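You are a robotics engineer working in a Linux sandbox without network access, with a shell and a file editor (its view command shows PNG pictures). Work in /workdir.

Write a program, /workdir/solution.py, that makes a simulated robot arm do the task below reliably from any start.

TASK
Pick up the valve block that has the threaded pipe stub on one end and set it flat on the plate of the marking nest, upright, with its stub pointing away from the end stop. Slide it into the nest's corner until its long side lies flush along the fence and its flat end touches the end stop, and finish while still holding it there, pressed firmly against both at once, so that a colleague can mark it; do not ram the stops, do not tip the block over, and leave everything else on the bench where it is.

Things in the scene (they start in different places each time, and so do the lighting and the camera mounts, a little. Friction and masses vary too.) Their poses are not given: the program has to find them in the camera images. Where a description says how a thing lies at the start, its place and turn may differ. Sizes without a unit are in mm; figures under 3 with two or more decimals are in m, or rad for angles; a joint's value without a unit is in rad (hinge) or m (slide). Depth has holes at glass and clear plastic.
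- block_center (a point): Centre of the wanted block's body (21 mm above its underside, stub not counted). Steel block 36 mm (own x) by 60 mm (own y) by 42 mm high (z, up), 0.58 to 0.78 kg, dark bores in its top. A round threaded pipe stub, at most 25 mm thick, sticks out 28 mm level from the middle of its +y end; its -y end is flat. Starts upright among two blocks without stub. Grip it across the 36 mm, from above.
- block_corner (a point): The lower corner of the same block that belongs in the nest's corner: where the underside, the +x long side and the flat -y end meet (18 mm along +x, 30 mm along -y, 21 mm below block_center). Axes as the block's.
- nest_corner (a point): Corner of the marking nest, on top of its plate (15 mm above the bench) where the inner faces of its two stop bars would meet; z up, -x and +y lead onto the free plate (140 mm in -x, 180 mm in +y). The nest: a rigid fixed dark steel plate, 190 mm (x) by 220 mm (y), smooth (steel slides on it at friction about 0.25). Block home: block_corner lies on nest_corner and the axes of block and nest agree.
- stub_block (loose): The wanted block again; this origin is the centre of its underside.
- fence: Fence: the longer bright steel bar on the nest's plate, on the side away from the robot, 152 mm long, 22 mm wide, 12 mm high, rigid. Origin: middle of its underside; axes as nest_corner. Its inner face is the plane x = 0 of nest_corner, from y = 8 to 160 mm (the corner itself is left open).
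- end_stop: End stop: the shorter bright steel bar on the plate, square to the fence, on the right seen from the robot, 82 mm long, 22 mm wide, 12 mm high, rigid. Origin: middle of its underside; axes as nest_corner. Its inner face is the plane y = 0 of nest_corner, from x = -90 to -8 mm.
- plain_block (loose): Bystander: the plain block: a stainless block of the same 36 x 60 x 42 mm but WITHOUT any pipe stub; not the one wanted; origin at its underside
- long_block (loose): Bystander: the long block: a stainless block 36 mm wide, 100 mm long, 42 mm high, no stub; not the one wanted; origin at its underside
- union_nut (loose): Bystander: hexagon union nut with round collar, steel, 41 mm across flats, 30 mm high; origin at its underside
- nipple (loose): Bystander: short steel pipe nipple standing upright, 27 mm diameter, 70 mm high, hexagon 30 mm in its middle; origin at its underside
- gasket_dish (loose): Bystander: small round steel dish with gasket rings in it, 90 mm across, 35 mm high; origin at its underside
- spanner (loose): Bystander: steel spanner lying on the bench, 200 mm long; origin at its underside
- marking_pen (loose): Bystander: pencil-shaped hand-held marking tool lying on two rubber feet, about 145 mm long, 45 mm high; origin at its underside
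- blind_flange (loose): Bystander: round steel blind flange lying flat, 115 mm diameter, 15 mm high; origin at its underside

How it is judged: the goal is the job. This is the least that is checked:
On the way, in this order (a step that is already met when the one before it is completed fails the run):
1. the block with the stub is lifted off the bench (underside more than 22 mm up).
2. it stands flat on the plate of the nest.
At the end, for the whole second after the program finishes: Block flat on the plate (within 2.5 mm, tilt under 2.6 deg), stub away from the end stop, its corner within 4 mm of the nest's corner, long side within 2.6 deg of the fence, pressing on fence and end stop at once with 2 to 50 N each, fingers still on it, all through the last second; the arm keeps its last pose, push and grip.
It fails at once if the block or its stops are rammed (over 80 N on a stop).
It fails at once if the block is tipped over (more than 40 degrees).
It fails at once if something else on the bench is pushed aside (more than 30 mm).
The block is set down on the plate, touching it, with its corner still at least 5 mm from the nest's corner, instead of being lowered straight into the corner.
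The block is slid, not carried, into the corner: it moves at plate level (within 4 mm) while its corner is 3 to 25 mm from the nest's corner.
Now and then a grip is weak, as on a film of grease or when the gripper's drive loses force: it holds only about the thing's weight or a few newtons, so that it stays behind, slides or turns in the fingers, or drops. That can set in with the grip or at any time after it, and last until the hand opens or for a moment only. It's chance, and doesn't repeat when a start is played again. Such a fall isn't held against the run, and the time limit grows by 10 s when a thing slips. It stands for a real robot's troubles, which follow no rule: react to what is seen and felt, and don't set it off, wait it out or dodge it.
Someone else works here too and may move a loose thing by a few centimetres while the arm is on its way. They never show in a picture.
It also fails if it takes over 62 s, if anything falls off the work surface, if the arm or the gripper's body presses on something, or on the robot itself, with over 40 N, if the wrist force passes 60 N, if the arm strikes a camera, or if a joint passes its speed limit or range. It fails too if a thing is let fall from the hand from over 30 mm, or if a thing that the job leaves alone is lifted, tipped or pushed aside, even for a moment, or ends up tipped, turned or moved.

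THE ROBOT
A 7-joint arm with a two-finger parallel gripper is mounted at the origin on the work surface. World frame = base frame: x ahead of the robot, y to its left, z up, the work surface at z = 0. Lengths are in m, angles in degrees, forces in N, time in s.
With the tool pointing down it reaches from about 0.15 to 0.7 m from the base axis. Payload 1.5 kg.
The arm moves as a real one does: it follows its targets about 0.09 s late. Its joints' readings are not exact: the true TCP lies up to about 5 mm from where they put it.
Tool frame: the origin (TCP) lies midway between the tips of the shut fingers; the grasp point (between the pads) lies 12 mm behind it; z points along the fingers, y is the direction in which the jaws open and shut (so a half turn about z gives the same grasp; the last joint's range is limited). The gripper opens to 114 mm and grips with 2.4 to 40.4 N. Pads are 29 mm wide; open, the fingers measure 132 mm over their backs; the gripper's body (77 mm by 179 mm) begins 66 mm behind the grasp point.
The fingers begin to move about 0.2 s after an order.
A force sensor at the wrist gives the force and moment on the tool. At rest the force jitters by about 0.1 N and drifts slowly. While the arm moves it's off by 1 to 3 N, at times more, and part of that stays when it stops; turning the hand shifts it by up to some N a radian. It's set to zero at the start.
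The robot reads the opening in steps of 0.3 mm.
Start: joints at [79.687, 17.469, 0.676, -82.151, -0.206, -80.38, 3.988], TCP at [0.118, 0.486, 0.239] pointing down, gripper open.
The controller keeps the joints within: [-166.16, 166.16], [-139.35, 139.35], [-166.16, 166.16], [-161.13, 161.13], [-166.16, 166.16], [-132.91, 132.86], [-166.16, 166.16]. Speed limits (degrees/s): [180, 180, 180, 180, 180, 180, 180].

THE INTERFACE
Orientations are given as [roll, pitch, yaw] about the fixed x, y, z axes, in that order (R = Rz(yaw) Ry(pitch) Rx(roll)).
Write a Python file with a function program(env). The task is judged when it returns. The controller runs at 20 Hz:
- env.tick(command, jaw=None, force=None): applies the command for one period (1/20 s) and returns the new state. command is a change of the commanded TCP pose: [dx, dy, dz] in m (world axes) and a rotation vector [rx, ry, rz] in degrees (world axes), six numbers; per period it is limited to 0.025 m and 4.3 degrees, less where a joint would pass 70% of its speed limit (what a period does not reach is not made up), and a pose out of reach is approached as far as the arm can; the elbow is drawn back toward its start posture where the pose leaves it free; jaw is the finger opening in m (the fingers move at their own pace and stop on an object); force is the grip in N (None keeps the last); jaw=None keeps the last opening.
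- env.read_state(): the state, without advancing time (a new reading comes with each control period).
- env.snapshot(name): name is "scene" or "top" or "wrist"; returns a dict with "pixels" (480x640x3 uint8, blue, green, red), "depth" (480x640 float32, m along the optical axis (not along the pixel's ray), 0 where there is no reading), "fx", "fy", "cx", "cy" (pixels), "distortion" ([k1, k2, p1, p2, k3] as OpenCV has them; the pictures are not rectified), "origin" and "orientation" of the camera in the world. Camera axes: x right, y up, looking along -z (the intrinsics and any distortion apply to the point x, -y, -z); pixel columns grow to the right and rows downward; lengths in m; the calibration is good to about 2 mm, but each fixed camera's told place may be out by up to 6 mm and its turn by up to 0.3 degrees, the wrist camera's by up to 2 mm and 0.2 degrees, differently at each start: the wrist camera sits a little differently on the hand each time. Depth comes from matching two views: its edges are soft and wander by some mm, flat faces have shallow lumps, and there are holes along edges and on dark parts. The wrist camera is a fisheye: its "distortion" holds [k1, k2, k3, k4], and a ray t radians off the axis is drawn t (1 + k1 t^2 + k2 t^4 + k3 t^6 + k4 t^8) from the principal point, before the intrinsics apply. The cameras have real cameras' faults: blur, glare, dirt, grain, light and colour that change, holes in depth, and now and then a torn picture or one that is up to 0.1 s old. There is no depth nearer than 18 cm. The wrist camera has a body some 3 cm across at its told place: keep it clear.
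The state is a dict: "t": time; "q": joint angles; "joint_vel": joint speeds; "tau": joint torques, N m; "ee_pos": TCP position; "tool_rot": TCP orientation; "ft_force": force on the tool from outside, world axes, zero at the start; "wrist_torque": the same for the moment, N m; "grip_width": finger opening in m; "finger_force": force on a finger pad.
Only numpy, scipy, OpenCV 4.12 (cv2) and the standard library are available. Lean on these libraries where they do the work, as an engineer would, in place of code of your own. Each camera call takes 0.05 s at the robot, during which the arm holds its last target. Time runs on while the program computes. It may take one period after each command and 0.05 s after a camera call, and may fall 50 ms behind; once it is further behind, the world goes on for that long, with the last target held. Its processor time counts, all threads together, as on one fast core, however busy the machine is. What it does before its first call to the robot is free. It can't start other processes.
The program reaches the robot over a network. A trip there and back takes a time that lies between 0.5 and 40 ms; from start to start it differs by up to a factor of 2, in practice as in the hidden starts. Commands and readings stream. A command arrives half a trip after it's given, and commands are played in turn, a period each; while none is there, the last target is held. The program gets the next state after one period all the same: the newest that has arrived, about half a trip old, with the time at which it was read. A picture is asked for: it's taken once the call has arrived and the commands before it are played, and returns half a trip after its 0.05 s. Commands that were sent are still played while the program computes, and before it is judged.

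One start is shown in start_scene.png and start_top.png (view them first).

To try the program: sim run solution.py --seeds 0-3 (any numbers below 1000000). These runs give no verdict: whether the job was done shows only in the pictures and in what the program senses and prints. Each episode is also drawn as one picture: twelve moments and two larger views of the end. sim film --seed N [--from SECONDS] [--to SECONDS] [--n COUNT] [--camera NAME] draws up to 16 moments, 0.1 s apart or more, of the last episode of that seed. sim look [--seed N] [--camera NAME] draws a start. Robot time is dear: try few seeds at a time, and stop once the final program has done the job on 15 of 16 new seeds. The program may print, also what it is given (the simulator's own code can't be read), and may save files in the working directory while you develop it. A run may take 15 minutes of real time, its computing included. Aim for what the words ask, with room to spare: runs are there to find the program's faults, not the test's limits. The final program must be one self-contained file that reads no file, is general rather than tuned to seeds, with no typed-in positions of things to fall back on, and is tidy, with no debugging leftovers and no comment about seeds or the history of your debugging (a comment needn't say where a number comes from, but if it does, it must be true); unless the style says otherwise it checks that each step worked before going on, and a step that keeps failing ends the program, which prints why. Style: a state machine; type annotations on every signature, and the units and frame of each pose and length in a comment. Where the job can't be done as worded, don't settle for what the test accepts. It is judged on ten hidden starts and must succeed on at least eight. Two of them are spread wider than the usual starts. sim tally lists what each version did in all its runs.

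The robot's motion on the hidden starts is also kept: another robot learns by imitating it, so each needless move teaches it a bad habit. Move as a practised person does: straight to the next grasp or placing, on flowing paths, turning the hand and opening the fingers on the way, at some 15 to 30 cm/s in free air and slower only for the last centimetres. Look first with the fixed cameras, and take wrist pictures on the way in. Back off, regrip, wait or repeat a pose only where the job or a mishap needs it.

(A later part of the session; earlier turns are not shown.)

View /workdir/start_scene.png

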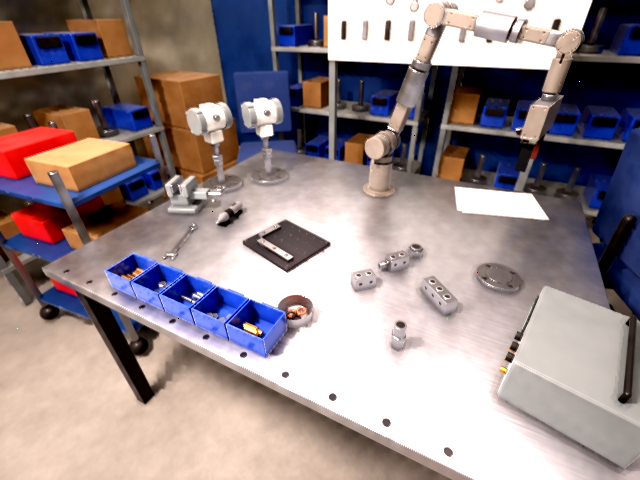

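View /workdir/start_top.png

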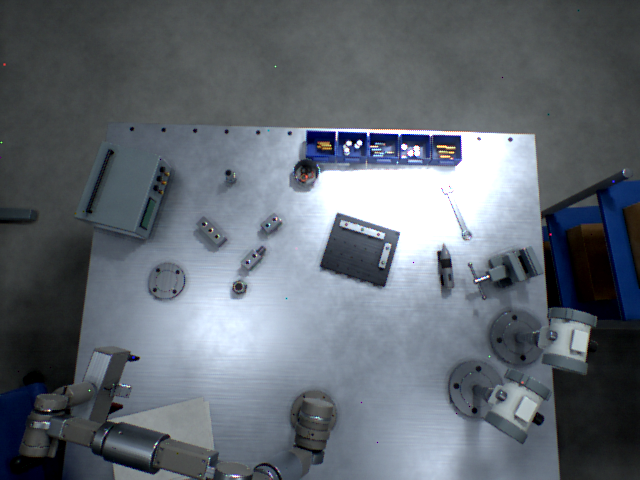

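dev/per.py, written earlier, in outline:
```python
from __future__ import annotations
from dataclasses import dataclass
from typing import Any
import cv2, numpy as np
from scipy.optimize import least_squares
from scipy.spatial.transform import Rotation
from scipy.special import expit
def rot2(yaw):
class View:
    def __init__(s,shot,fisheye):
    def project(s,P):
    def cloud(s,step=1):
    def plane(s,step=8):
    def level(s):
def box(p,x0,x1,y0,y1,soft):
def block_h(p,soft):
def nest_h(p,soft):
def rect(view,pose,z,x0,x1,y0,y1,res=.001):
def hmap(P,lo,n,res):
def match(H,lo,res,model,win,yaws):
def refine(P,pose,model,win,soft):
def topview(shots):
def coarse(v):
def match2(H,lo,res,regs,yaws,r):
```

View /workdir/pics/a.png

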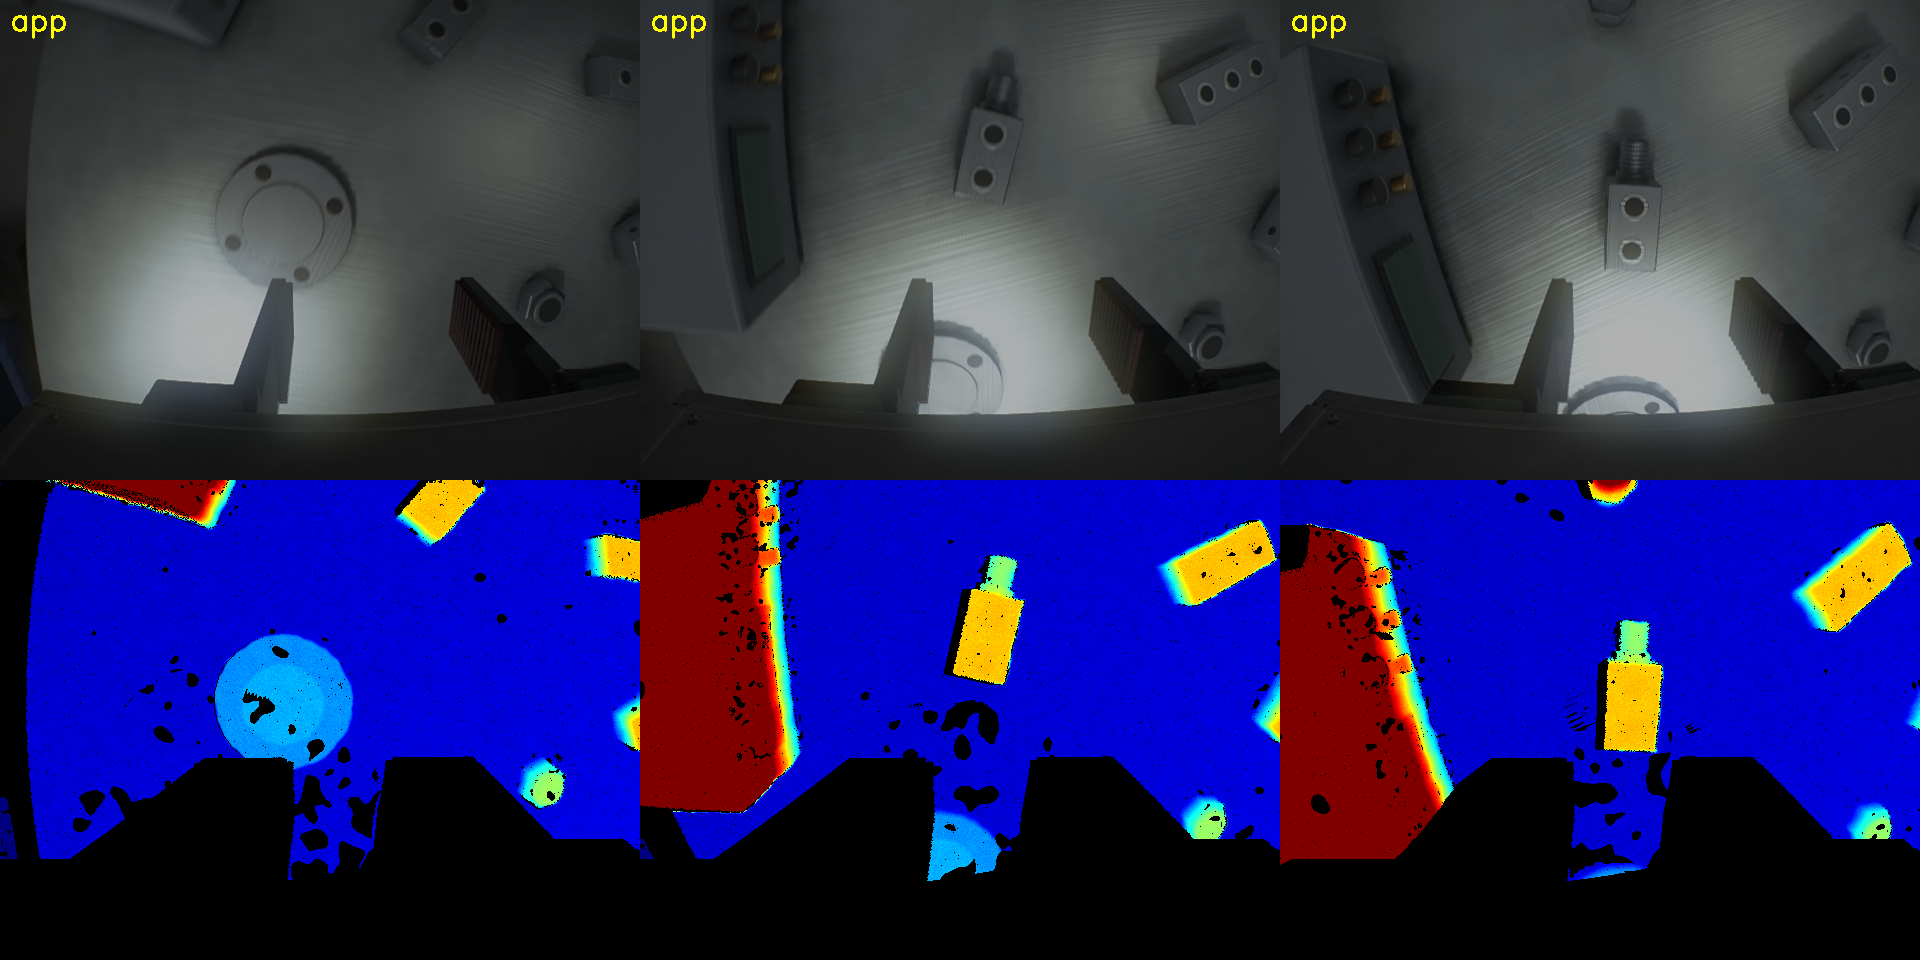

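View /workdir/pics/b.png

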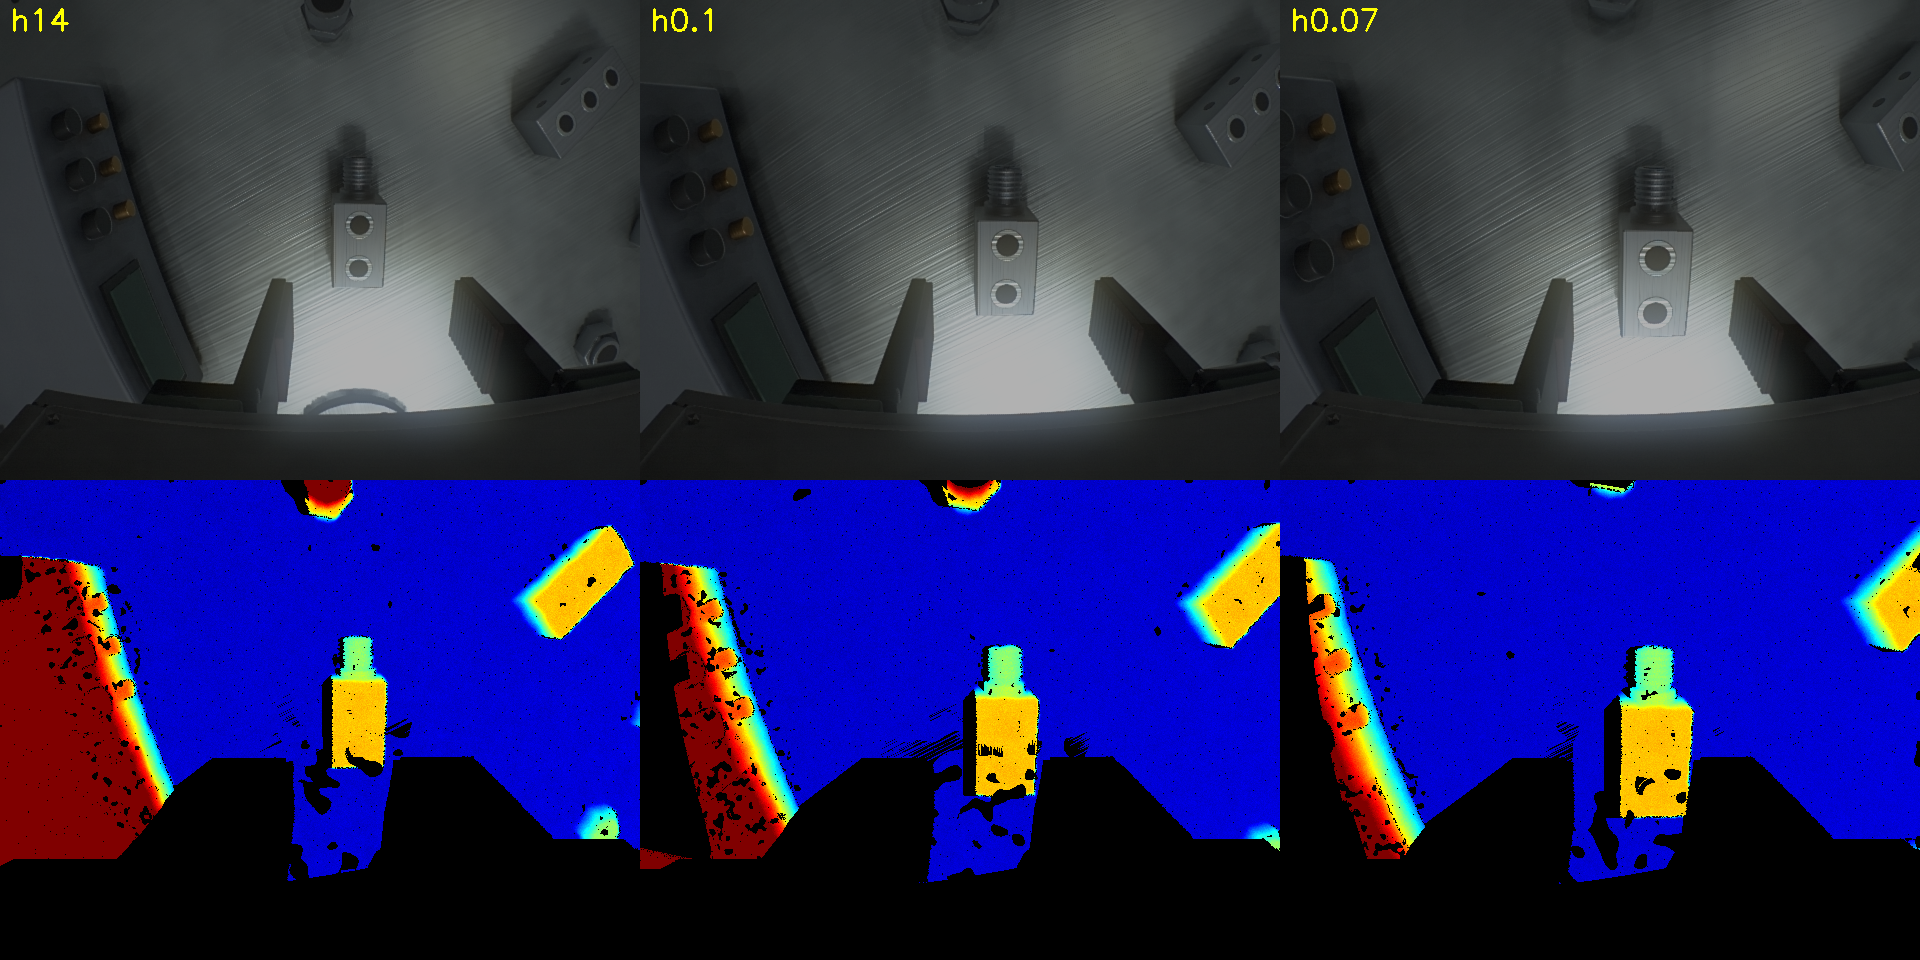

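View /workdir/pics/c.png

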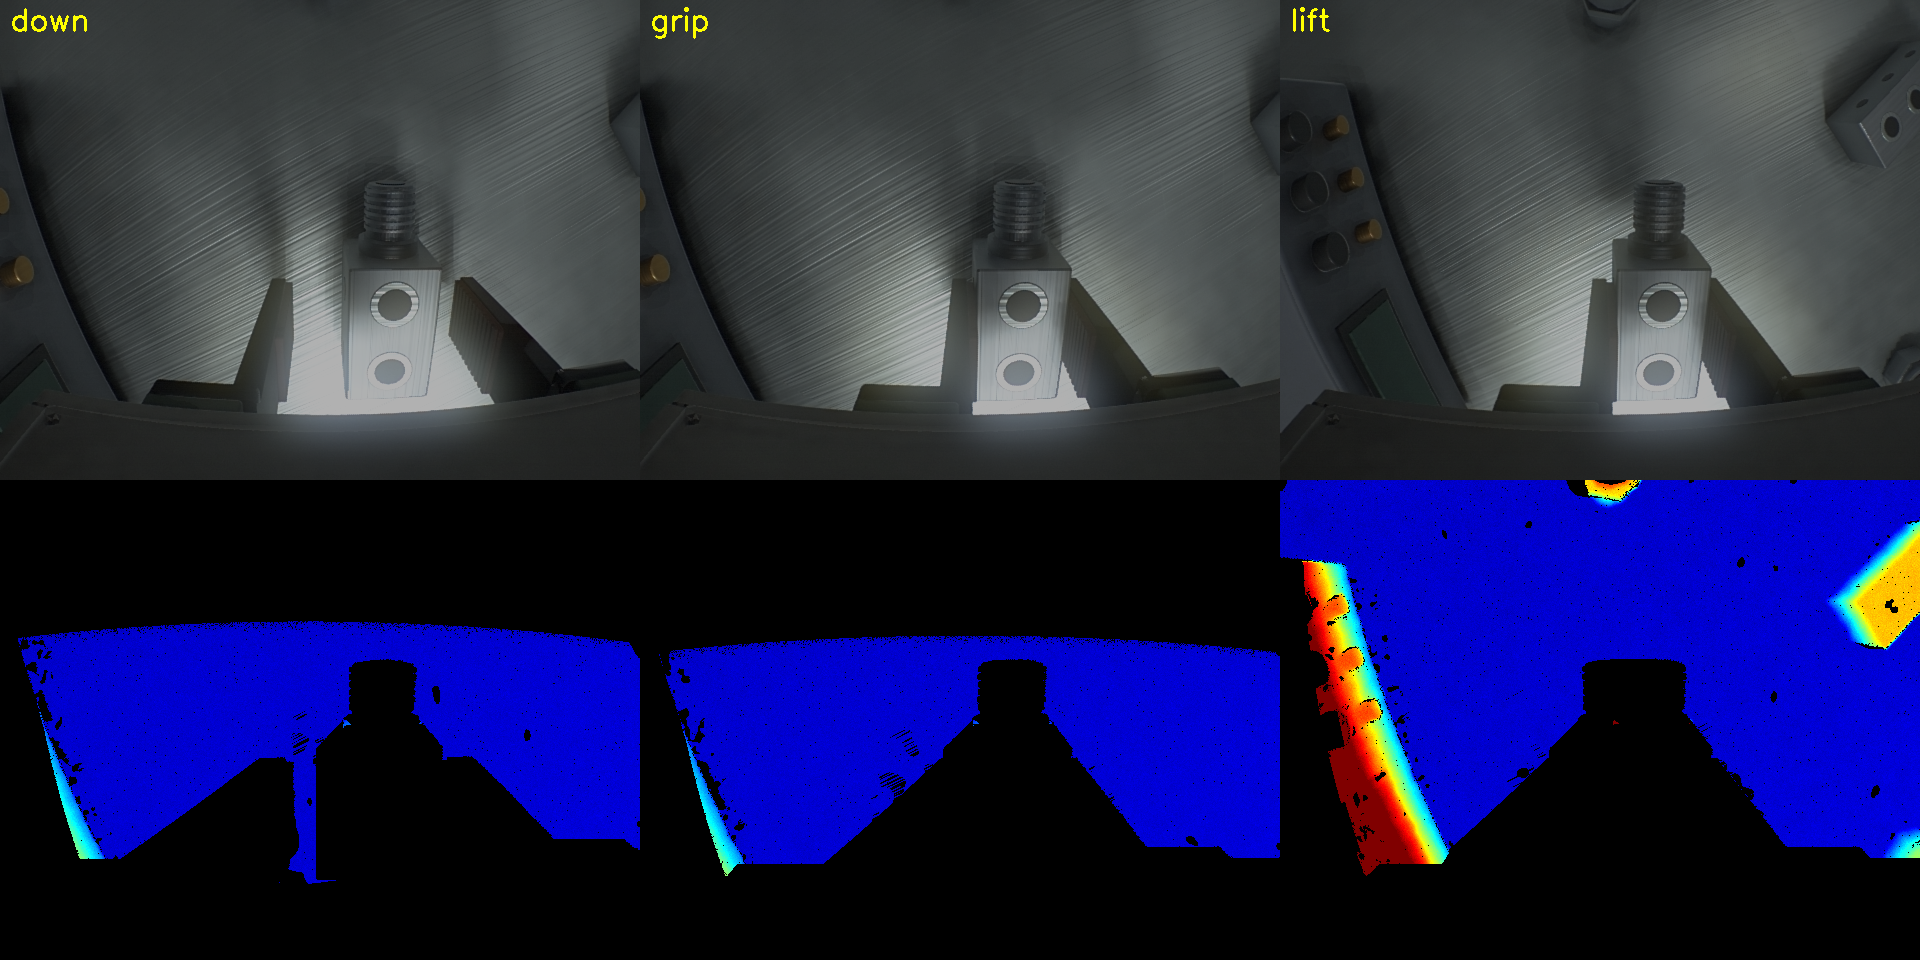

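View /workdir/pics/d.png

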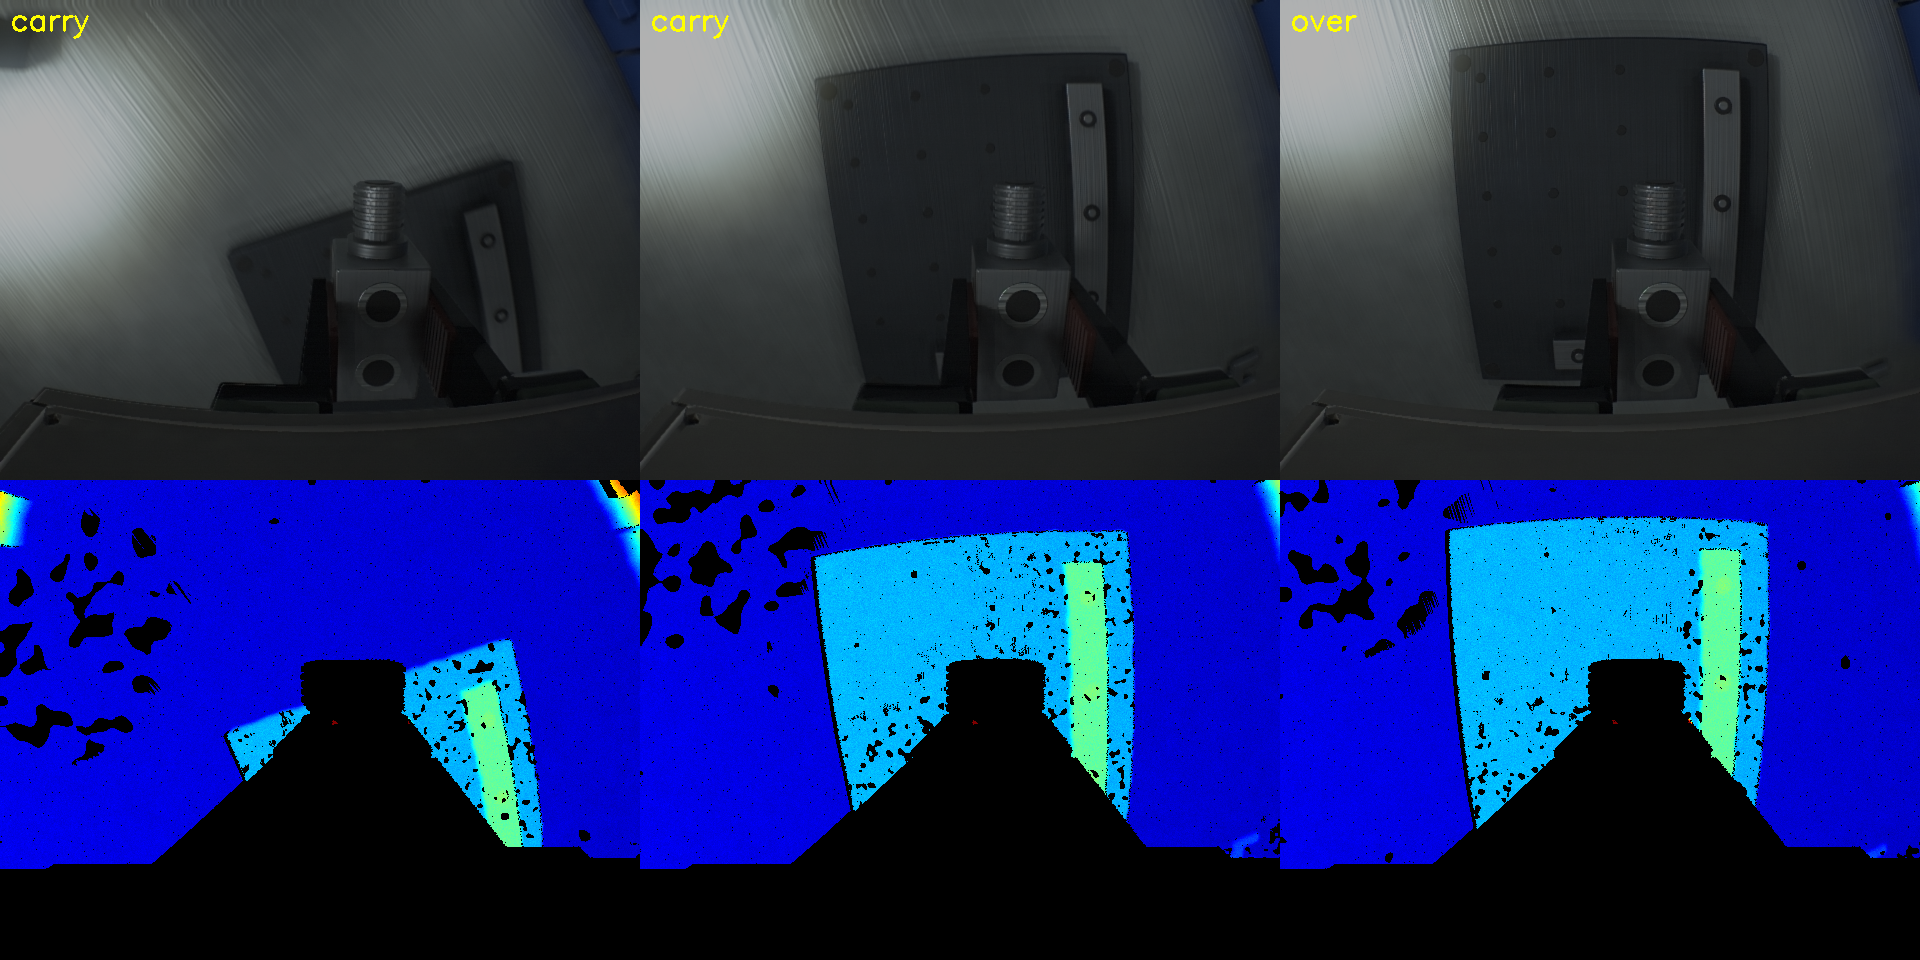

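```bash
cd /workdir; cat > dev/t3.py <<'E'
import sys,pickle,time;sys.path.insert(0,'dev')
from per import *
np.set_printoptions(precision=2,suppress=True,linewidth=200)
log,shots,B,N=pickle.load(open('data/ex0.pkl','rb'))
R=np.eye(3);R[:2,:2]=rot2(N[2])
for i,(c,s) in enumerate(log):
    if i%8==0:
        z=Rotation.from_euler('xyz',s['tool_rot'],degrees=True).as_matrix()[:,2]
        print(round(s['t'],2),(s['ee_pos']-np.r_[N[:2],0])@R*1000,np.degrees(z@R)[:2],round(s['tool_rot'][2]-N[2]-90,2),s['ft_force']@R,s['wrist_torque']@R,s['q'])
for tag,n,s,st in shots:
    if n!='wrist':continue
    v=View(s,True);c=v.plane();t=time.process_time();P=v.cloud(2);P[:,2]-=c[2]+(P[:,:2]-v.o[:2])@c[:2];t1=time.process_time()
    np.set_printoptions(precision=4)
    try:
      if st['t']<6: print(tag,refine(P,B,block_h,BW,.0007),t1-t,time.process_time()-t1)
      elif st['t']>11: print(tag,refine(P,N,nest_h,NW,.0007),t1-t,time.process_time()-t1)
    except Exception as e: print(e)
E
OMP_NUM_THREADS=1 OPENBLAS_NUM_THREADS=1 python3 dev/t3.py
```

```text
0.48 [-710.22  621.26  236.49] [-0.3  -0.16] 4.91 [0.04 0.11 0.02] [-0.  0.  0.] [ 79.73  17.47   0.83 -82.43   0.07 -80.21   3.89]
0.88 [-700.54  621.87  236.82] [-0.08 -0.05] 3.03 [-0.74 -0.23 -0.12] [-0.02  0.02  0.  ] [ 79.21  17.47   0.22 -82.43   0.02 -80.14   4.69]
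1.28 [-648.92  629.8   227.09] [-0.01  0.05] -8.15 [-0.56  0.36  0.52] [-0.    0.03  0.02] [ 75.47  19.02  -2.74 -82.     0.92 -78.95   9.14]
1.68 [-555.76  641.65  207.79] [ 0.01 -0.  ] -28.55 [-2.07 -0.87  0.14] [-0.01 -0.    0.  ] [ 68.09  23.38  -7.12 -79.23   2.87 -77.56  17.78]
2.08 [-452.32  655.11  186.63] [0.04 0.06] -51.35 [-1.46  0.55  0.19] [-0.   -0.02 -0.01] [ 59.22  30.29 -10.12 -72.51   5.19 -77.57  28.98]
2.54 [-350.94  667.41  166.05] [-0.06 -0.12] -73.47 [-4.32 -0.43  0.35] [-0.01  0.02  0.04] [ 50.21  38.94 -11.09 -61.64   7.04 -80.15  42.08]
2.99 [-268.48  677.22  149.58] [ 0.04 -0.05] -91.8 [-5.14 -0.98 -0.18] [-0.01  0.   -0.03] [ 42.81  47.14  -9.96 -49.27   7.26 -84.08  55.33]
3.45 [-238.74  682.9   142.69] [-0.08 -0.07] -98.61 [-4.59 -0.11  0.47] [-0.01  0.02 -0.04] [ 39.57  50.7   -7.34 -43.12   5.7  -86.53  61.45]
3.85 [-232.81  682.15  140.65] [-0.05 -0.09] -99.33 [-4.47  0.2  -0.26] [-0.01  0.01 -0.04] [ 38.33  50.84  -5.03 -42.77   3.89 -86.6   62.53]
4.3 [-233.94  684.95  123.29] [0.15 0.22] -99.21 [-3.79  0.2   0.43] [-0.02  0.01 -0.04] [ 37.98  50.71  -3.31 -45.44   2.59 -83.64  63.11]
4.7 [-229.28  682.54  102.85] [0.03 0.03] -99.7 [-4.21 -0.41 -0.19] [-0.01  0.02 -0.03] [ 37.04  51.3   -1.82 -47.27   1.43 -81.4   63.68]
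5.16 [-231.67  684.21   80.87] [-0.01  0.  ] -99.47 [-4.27 -1.02  0.22] [-0.02  0.01 -0.03] [ 36.81  51.78  -0.61 -49.61   0.5  -78.61  64.09]
5.61 [-230.93  683.64   70.38] [-0.05 -0.09] -99.54 [-4.62  0.01  0.07] [-0.02  0.02 -0.04] [ 36.28  52.05   0.54 -50.62  -0.44 -77.44  64.54]
6.01 [-229.96  683.43   49.64] [0.07 0.11] -99.62 [-4.74 -0.29  0.64] [-0.03  0.01 -0.04] [ 35.88  52.62   1.29 -52.69  -1.07 -74.56  64.86]
6.41 [-230.92  683.45   17.49] [-0.03 -0.04] -99.55 [-4.52 -0.01  0.15] [-0.03  0.02 -0.03] [ 35.64  54.11   1.95 -54.84  -1.66 -71.12  65.17]
6.87 [-230.89  683.44   16.23] [-0.05 -0.07] -99.56 [-4.3   0.12  0.12] [-0.01  0.01 -0.04] [ 35.34  54.11   2.63 -54.98  -2.25 -71.04  65.47]
7.27 [-230.32  682.13   15.26] [-0.16 -0.17] -99.64 [-4.35 -0.05  0.69] [-0.06  0.13 -0.03] [ 34.97  54.09   3.22 -55.12  -2.71 -71.08  65.68]
7.67 [-230.88  682.51   15.35] [-0.12 -0.16] -99.25 [-3.79 -0.86 -3.86] [-0.12 -0.02 -0.02] [ 34.82  53.98   3.72 -55.29  -3.17 -71.02  65.59]
8.12 [-232.05  683.58   16.2 ] [-0.15 -0.07] -99.47 [-4.32  0.05 -7.97] [-0.01  0.02 -0.03] [ 34.71  53.84   4.18 -55.39  -3.48 -71.02  66.08]
8.52 [-229.68  684.89   62.39] [0.2  0.27] -99.55 [-4.5   0.71 -7.18] [ 0.1  -0.07 -0.04] [ 34.44  51.59   4.85 -52.39  -3.93 -75.82  66.24]
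8.92 [-231.13  683.42   87.36] [-0.06 -0.03] -99.56 [-5.26 -0.12 -8.33] [-0.01  0.05 -0.04] [ 34.26  50.63   5.45 -50.27  -4.25 -79.32  66.36]
9.38 [-230.6   683.64   87.37] [ 0.   -0.01] -99.56 [-4.54 -0.58 -7.6 ] [-0.02  0.   -0.03] [ 34.13  50.62   5.74 -50.26  -4.52 -79.29  66.48]
9.78 [-231.17  679.65   87.2 ] [-0.04  0.2 ] -98.15 [-5.33  0.57 -7.02] [ 0.13  0.17 -0.04] [ 33.73  49.87   6.02 -51.71  -4.55 -78.47  64.96]
10.18 [-214.81  632.63   87.56] [0.06 0.09] -91.47 [-4.62  1.03 -6.62] [ 0.07  0.05 -0.03] [ 29.9   45.84   6.28 -59.37  -4.66 -74.91  55.24]
10.57 [-185.19  539.46   88.33] [0.14 0.08] -77.21 [-3.88 -0.05 -8.78] [ 0.01  0.03 -0.01] [ 21.47  39.49   7.21 -70.98  -4.93 -69.67  34.25]
10.97 [-148.34  421.46   88.87] [0.19 0.01] -58.55 [-1.82 -1.17 -6.39] [-0.02  0.01  0.  ] [  9.4   34.45   8.65 -79.84  -5.46 -65.95   5.61]
11.38 [-112.22  302.56   89.05] [ 0.12 -0.08] -39.76 [-1.71 -0.36 -6.54] [-0.    0.01  0.01] [ -3.71  32.51  10.2  -83.18  -6.16 -64.77 -24.4 ]
11.78 [-78.94 184.04  91.57] [ 0.16 -0.19] -21.64 [-0.68 -0.5  -7.33] [-0.01 -0.    0.01] [-16.75  33.17  11.97 -81.67  -7.39 -65.79 -53.73]
12.22 [-49.47  99.23  91.92] [ 0.53 -0.14] -7.33 [ 0.62  0.51 -5.96] [-0.01 -0.22  0.01] [-25.54  36.08  13.47 -76.6   -8.71 -67.79 -75.72]
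12.68 [-37.83  57.3   89.8 ] [ 0.12 -0.09] -1.17 [-0.37 -0.32 -6.99] [-0.01 -0.    0.  ] [-29.09  38.34  13.53 -72.9   -9.   -69.65 -85.8 ]
13.08 [-36.34  53.7   86.99] [-0.24  0.02] -0.18 [-0.5   0.39 -7.59] [-0.01  0.01  0.01] [-28.68  39.09  12.35 -71.96  -8.23 -70.04 -87.7 ]
13.53 [-35.12  53.5   86.96] [-0.03  0.02] -0.22 [-0.32 -0.03 -7.48] [0.   0.   0.01] [-27.93  39.22  11.04 -71.69  -7.4  -69.8  -88.25]
13.93 [-35.78  54.04  57.28] [-0.23  0.  ] -0.17 [-2.11 -0.   -7.55] [ 0.    0.29 -0.01] [-27.18  40.95   9.74 -73.46  -6.95 -66.39 -88.51]
14.33 [-36.31  51.05  42.42] [-0.19 -0.03] -0.43 [-0.72 -0.42 -7.41] [-0.02  0.07 -0.  ] [-26.88  41.85   8.72 -74.31  -6.47 -64.5  -88.82]
14.79 [-36.69  55.87  40.68] [-0.31  0.06] -0.04 [-0.22  0.32 -7.58] [ 0.09  0.06 -0.01] [-26.1   42.     8.04 -74.31  -5.9  -64.39 -89.18]
15.19 [-35.63  51.95  37.79] [-0.08 -0.  ] -0.35 [-0.25 -0.35 -7.88] [-0.    0.01 -0.01] [-26.03  42.28   7.37 -74.31  -5.52 -63.84 -89.47]
15.59 [-34.42  53.09  35.02] [0.08 0.01] -0.26 [-0.35 -0.2  -7.65] [-0.01  0.02  0.  ] [-25.62  42.54   6.84 -74.31  -5.15 -63.38 -89.71]
15.99 [-33.86  54.72  32.16] [ 0.12 -0.  ] -0.11 [-0.05 -0.33 -7.44] [ 0.   -0.01  0.01] [-25.19  42.79   6.36 -74.34  -4.84 -63.02 -89.92]
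16.39 [-34.26  53.48  30.66] [ 0.12 -0.01] -0.54 [-1.23  1.06  0.56] [ 0.14  0.37 -0.03] [-25.07  42.9    5.96 -74.4   -4.56 -62.81 -89.79]
16.79 [-34.13  53.39  30.58] [ 0.17 -0.02] -0.35 [-1.89  1.57  6.63] [ 0.27  0.59 -0.05] [-24.89  42.92   5.63 -74.38  -4.32 -62.73 -90.15]
17.19 [-33.49  53.1   30.48] [ 0.06 -0.06] -0.25 [-2.99  1.71  9.23] [0.3  0.74 0.  ] [-24.74  43.12   5.39 -74.05  -4.2  -62.97 -90.34]
17.59 [-30.5   52.07  30.46] [ 0.04 -0.12] -0.31 [-3.21  1.02  9.27] [ 0.27  0.7  -0.01] [-24.65  43.52   5.21 -73.28  -4.15 -63.32 -90.41]
17.99 [-27.39  51.41  30.44] [ 0.04 -0.17] -0.33 [-3.19  0.55  9.07] [0.21 0.69 0.01] [-24.58  43.93   5.09 -72.51  -4.12 -63.69 -90.46]
18.39 [-24.24  50.98  30.42] [ 0.03 -0.2 ] -0.35 [-2.77  0.27  8.89] [0.17 0.68 0.01] [-24.51  44.34   5.01 -71.74  -4.1  -64.05 -90.49]
18.79 [-21.07  50.71  30.41] [ 0.03 -0.21] -0.37 [-3.29  0.25  8.98] [0.15 0.68 0.01] [-24.46  44.75   4.96 -70.96  -4.1  -64.42 -90.5 ]
19.19 [-18.15  50.46  30.39] [-0.01 -0.21] -0.26 [-3.77  0.02  8.92] [0.13 0.72 0.01] [-24.43  45.15   4.95 -70.19  -4.1  -64.83 -90.65]
19.59 [-17.83  50.31  30.34] [-0.45 -0.2 ] 0.29 [-7.41  0.51 11.25] [0.18 1.3  0.1 ] [-24.4   45.5    4.92 -69.51  -4.1  -65.58 -91.22]
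19.99 [-17.67  50.25  30.4 ] [-0.87 -0.2 ] 0.39 [-10.74   0.8   13.56] [0.22 1.94 0.18] [-24.36  45.83   4.91 -68.88  -4.1  -66.32 -91.33]
20.39 [-17.67  50.22  30.38] [-0.88 -0.24] 0.41 [-10.52   0.91  13.51] [0.25 1.94 0.16] [-24.31  45.84   4.84 -68.86  -4.09 -66.33 -91.35]
20.79 [-17.58  50.15  30.39] [-0.91 -0.2 ] 0.6 [-10.94   1.46  13.82] [0.3  2.   0.16] [-24.3   45.88   4.8  -68.78  -4.02 -66.39 -91.6 ]
21.19 [-17.52  49.95  30.08] [-0.93 -0.  ] 0.74 [-10.88   3.07  13.28] [0.58 1.99 0.19] [-24.43  45.94   4.82 -68.7   -3.83 -66.44 -91.93]
21.59 [-17.47  49.42  29.56] [-0.96  0.18] 0.88 [-10.69   4.52  12.83] [0.86 1.95 0.21] [-24.57  46.01   4.85 -68.62  -3.65 -66.47 -92.27]
21.99 [-17.43  48.21  29.12] [-0.98  0.31] 0.96 [-10.68   5.32  12.39] [1.02 1.93 0.22] [-24.75  46.09   4.86 -68.54  -3.53 -66.51 -92.57]
22.39 [-17.38  45.18  29.12] [-0.98  0.32] 0.96 [-10.5    5.6   12.31] [1.03 1.92 0.22] [-25.01  46.14   4.86 -68.43  -3.53 -66.56 -92.85]
22.79 [-17.32  42.06  29.11] [-0.98  0.33] 0.97 [-10.51   5.6   12.33] [1.02 1.92 0.22] [-25.28  46.2    4.86 -68.32  -3.53 -66.62 -93.13]
23.19 [-17.27  38.88  29.11] [-0.98  0.33] 0.97 [-10.28   5.61  12.24] [1.01 1.91 0.21] [-25.55  46.26   4.86 -68.21  -3.53 -66.67 -93.41]
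23.59 [-17.21  35.67  29.11] [-0.97  0.34] 0.97 [-10.55   5.51  12.45] [1.01 1.9  0.21] [-25.82  46.32   4.86 -68.09  -3.53 -66.72 -93.69]
23.99 [-17.19  33.78  28.74] [-0.98  0.46] 0.97 [-10.14   6.9   11.58] [1.22 1.85 0.2 ] [-26.05  46.4    4.87 -67.99  -3.42 -66.77 -93.96]
24.39 [-17.18  32.62  28.1 ] [-1.01  0.61] 0.98 [-10.05   7.58  10.56] [1.45 1.77 0.19] [-26.23  46.49   4.89 -67.91  -3.28 -66.8  -94.2 ]
24.79 [-17.17  31.13  27.46] [-1.04  0.74] 0.99 [-9.51  8.7   9.5 ] [1.61 1.72 0.16] [-26.44  46.59   4.94 -67.82  -3.19 -66.84 -94.43]
25.19 [-17.15  29.46  26.84] [-1.07  0.86] 1.01 [-9.1   9.22  8.74] [1.74 1.68 0.14] [-26.66  46.68   4.99 -67.72  -3.12 -66.88 -94.67]
25.59 [-17.13  27.55  26.26] [-1.09  0.96] 1.02 [-9.23  9.85  7.73] [1.84 1.61 0.12] [-26.9   46.78   5.04 -67.62  -3.06 -66.92 -94.91]
25.99 [-17.11  26.93  26.11] [-1.14  1.15] 1.04 [-9.37 11.53  8.38] [2.02 1.73 0.09] [-27.08  46.85   5.13 -67.49  -2.94 -67.05 -95.1 ]
26.39 [-17.11  26.89  26.17] [-1.2   1.37] 1.05 [-9.88 13.25  9.13] [2.31 1.85 0.02] [-27.24  46.9    5.24 -67.36  -2.79 -67.21 -95.27]
26.79 [-17.1   26.88  26.18] [-1.21  1.41] 1.05 [-9.94 13.5   9.28] [2.35 1.88 0.02] [-27.27  46.91   5.26 -67.34  -2.77 -67.24 -95.3 ]
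27.19 [-17.1   26.89  26.19] [-1.21  1.41] 1.05 [-9.95 13.51  9.31] [2.34 1.87 0.01] [-27.27  46.91   5.26 -67.34  -2.77 -67.24 -95.3 ]
app (array([  0.5834,   0.3947, 240.7487]), np.float64(0.00590515501205873)) 0.013464272999999971 0.01692087100000006
app (array([  0.585 ,   0.395 , 242.5481]), np.float64(0.0033903298511448765)) 0.010714976000000043 0.01434380099999999
app (array([  0.5854,   0.3947, 242.0456]), np.float64(0.0041159969877274695)) 0.008802701999999996 0.01818040300000001
h14 (array([  0.586 ,   0.3944, 242.305 ]), np.float64(0.004566427304011354)) 0.009955519000000024 0.016748868999999944
h0.1 (array([  0.5858,   0.3947, 242.0425]), np.float64(0.0044437943809159915)) 0.010014517 0.018140671000000053
h0.07 (array([  0.5857,   0.3946, 241.8498]), np.float64(0.00443213298555743)) 0.010286746999999985 0.020023805000000006
carry (array([  0.596 ,  -0.324 , -16.9997]), np.float64(0.0029908666875292696)) 0.010520042000000007 0.04143390400000002
carry (array([  0.5965,  -0.3236, -16.6431]), np.float64(0.0019437614964850339)) 0.008282101999999902 0.09778998500000013
over (array([  0.597 ,  -0.3236, -16.5781]), np.float64(0.001983670988126197)) 0.009632638000000027 0.08319926099999986
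low (array([  0.5941,  -0.3316, -17.2239]), np.float64(0.001584362557495556)) 0.007429204000000134 0.060478800000000055
end (array([  0.5975,  -0.3254, -16.6607]), np.float64(0.0009969538527979996)) 0.005570889999999995 0.05872822500000008
```

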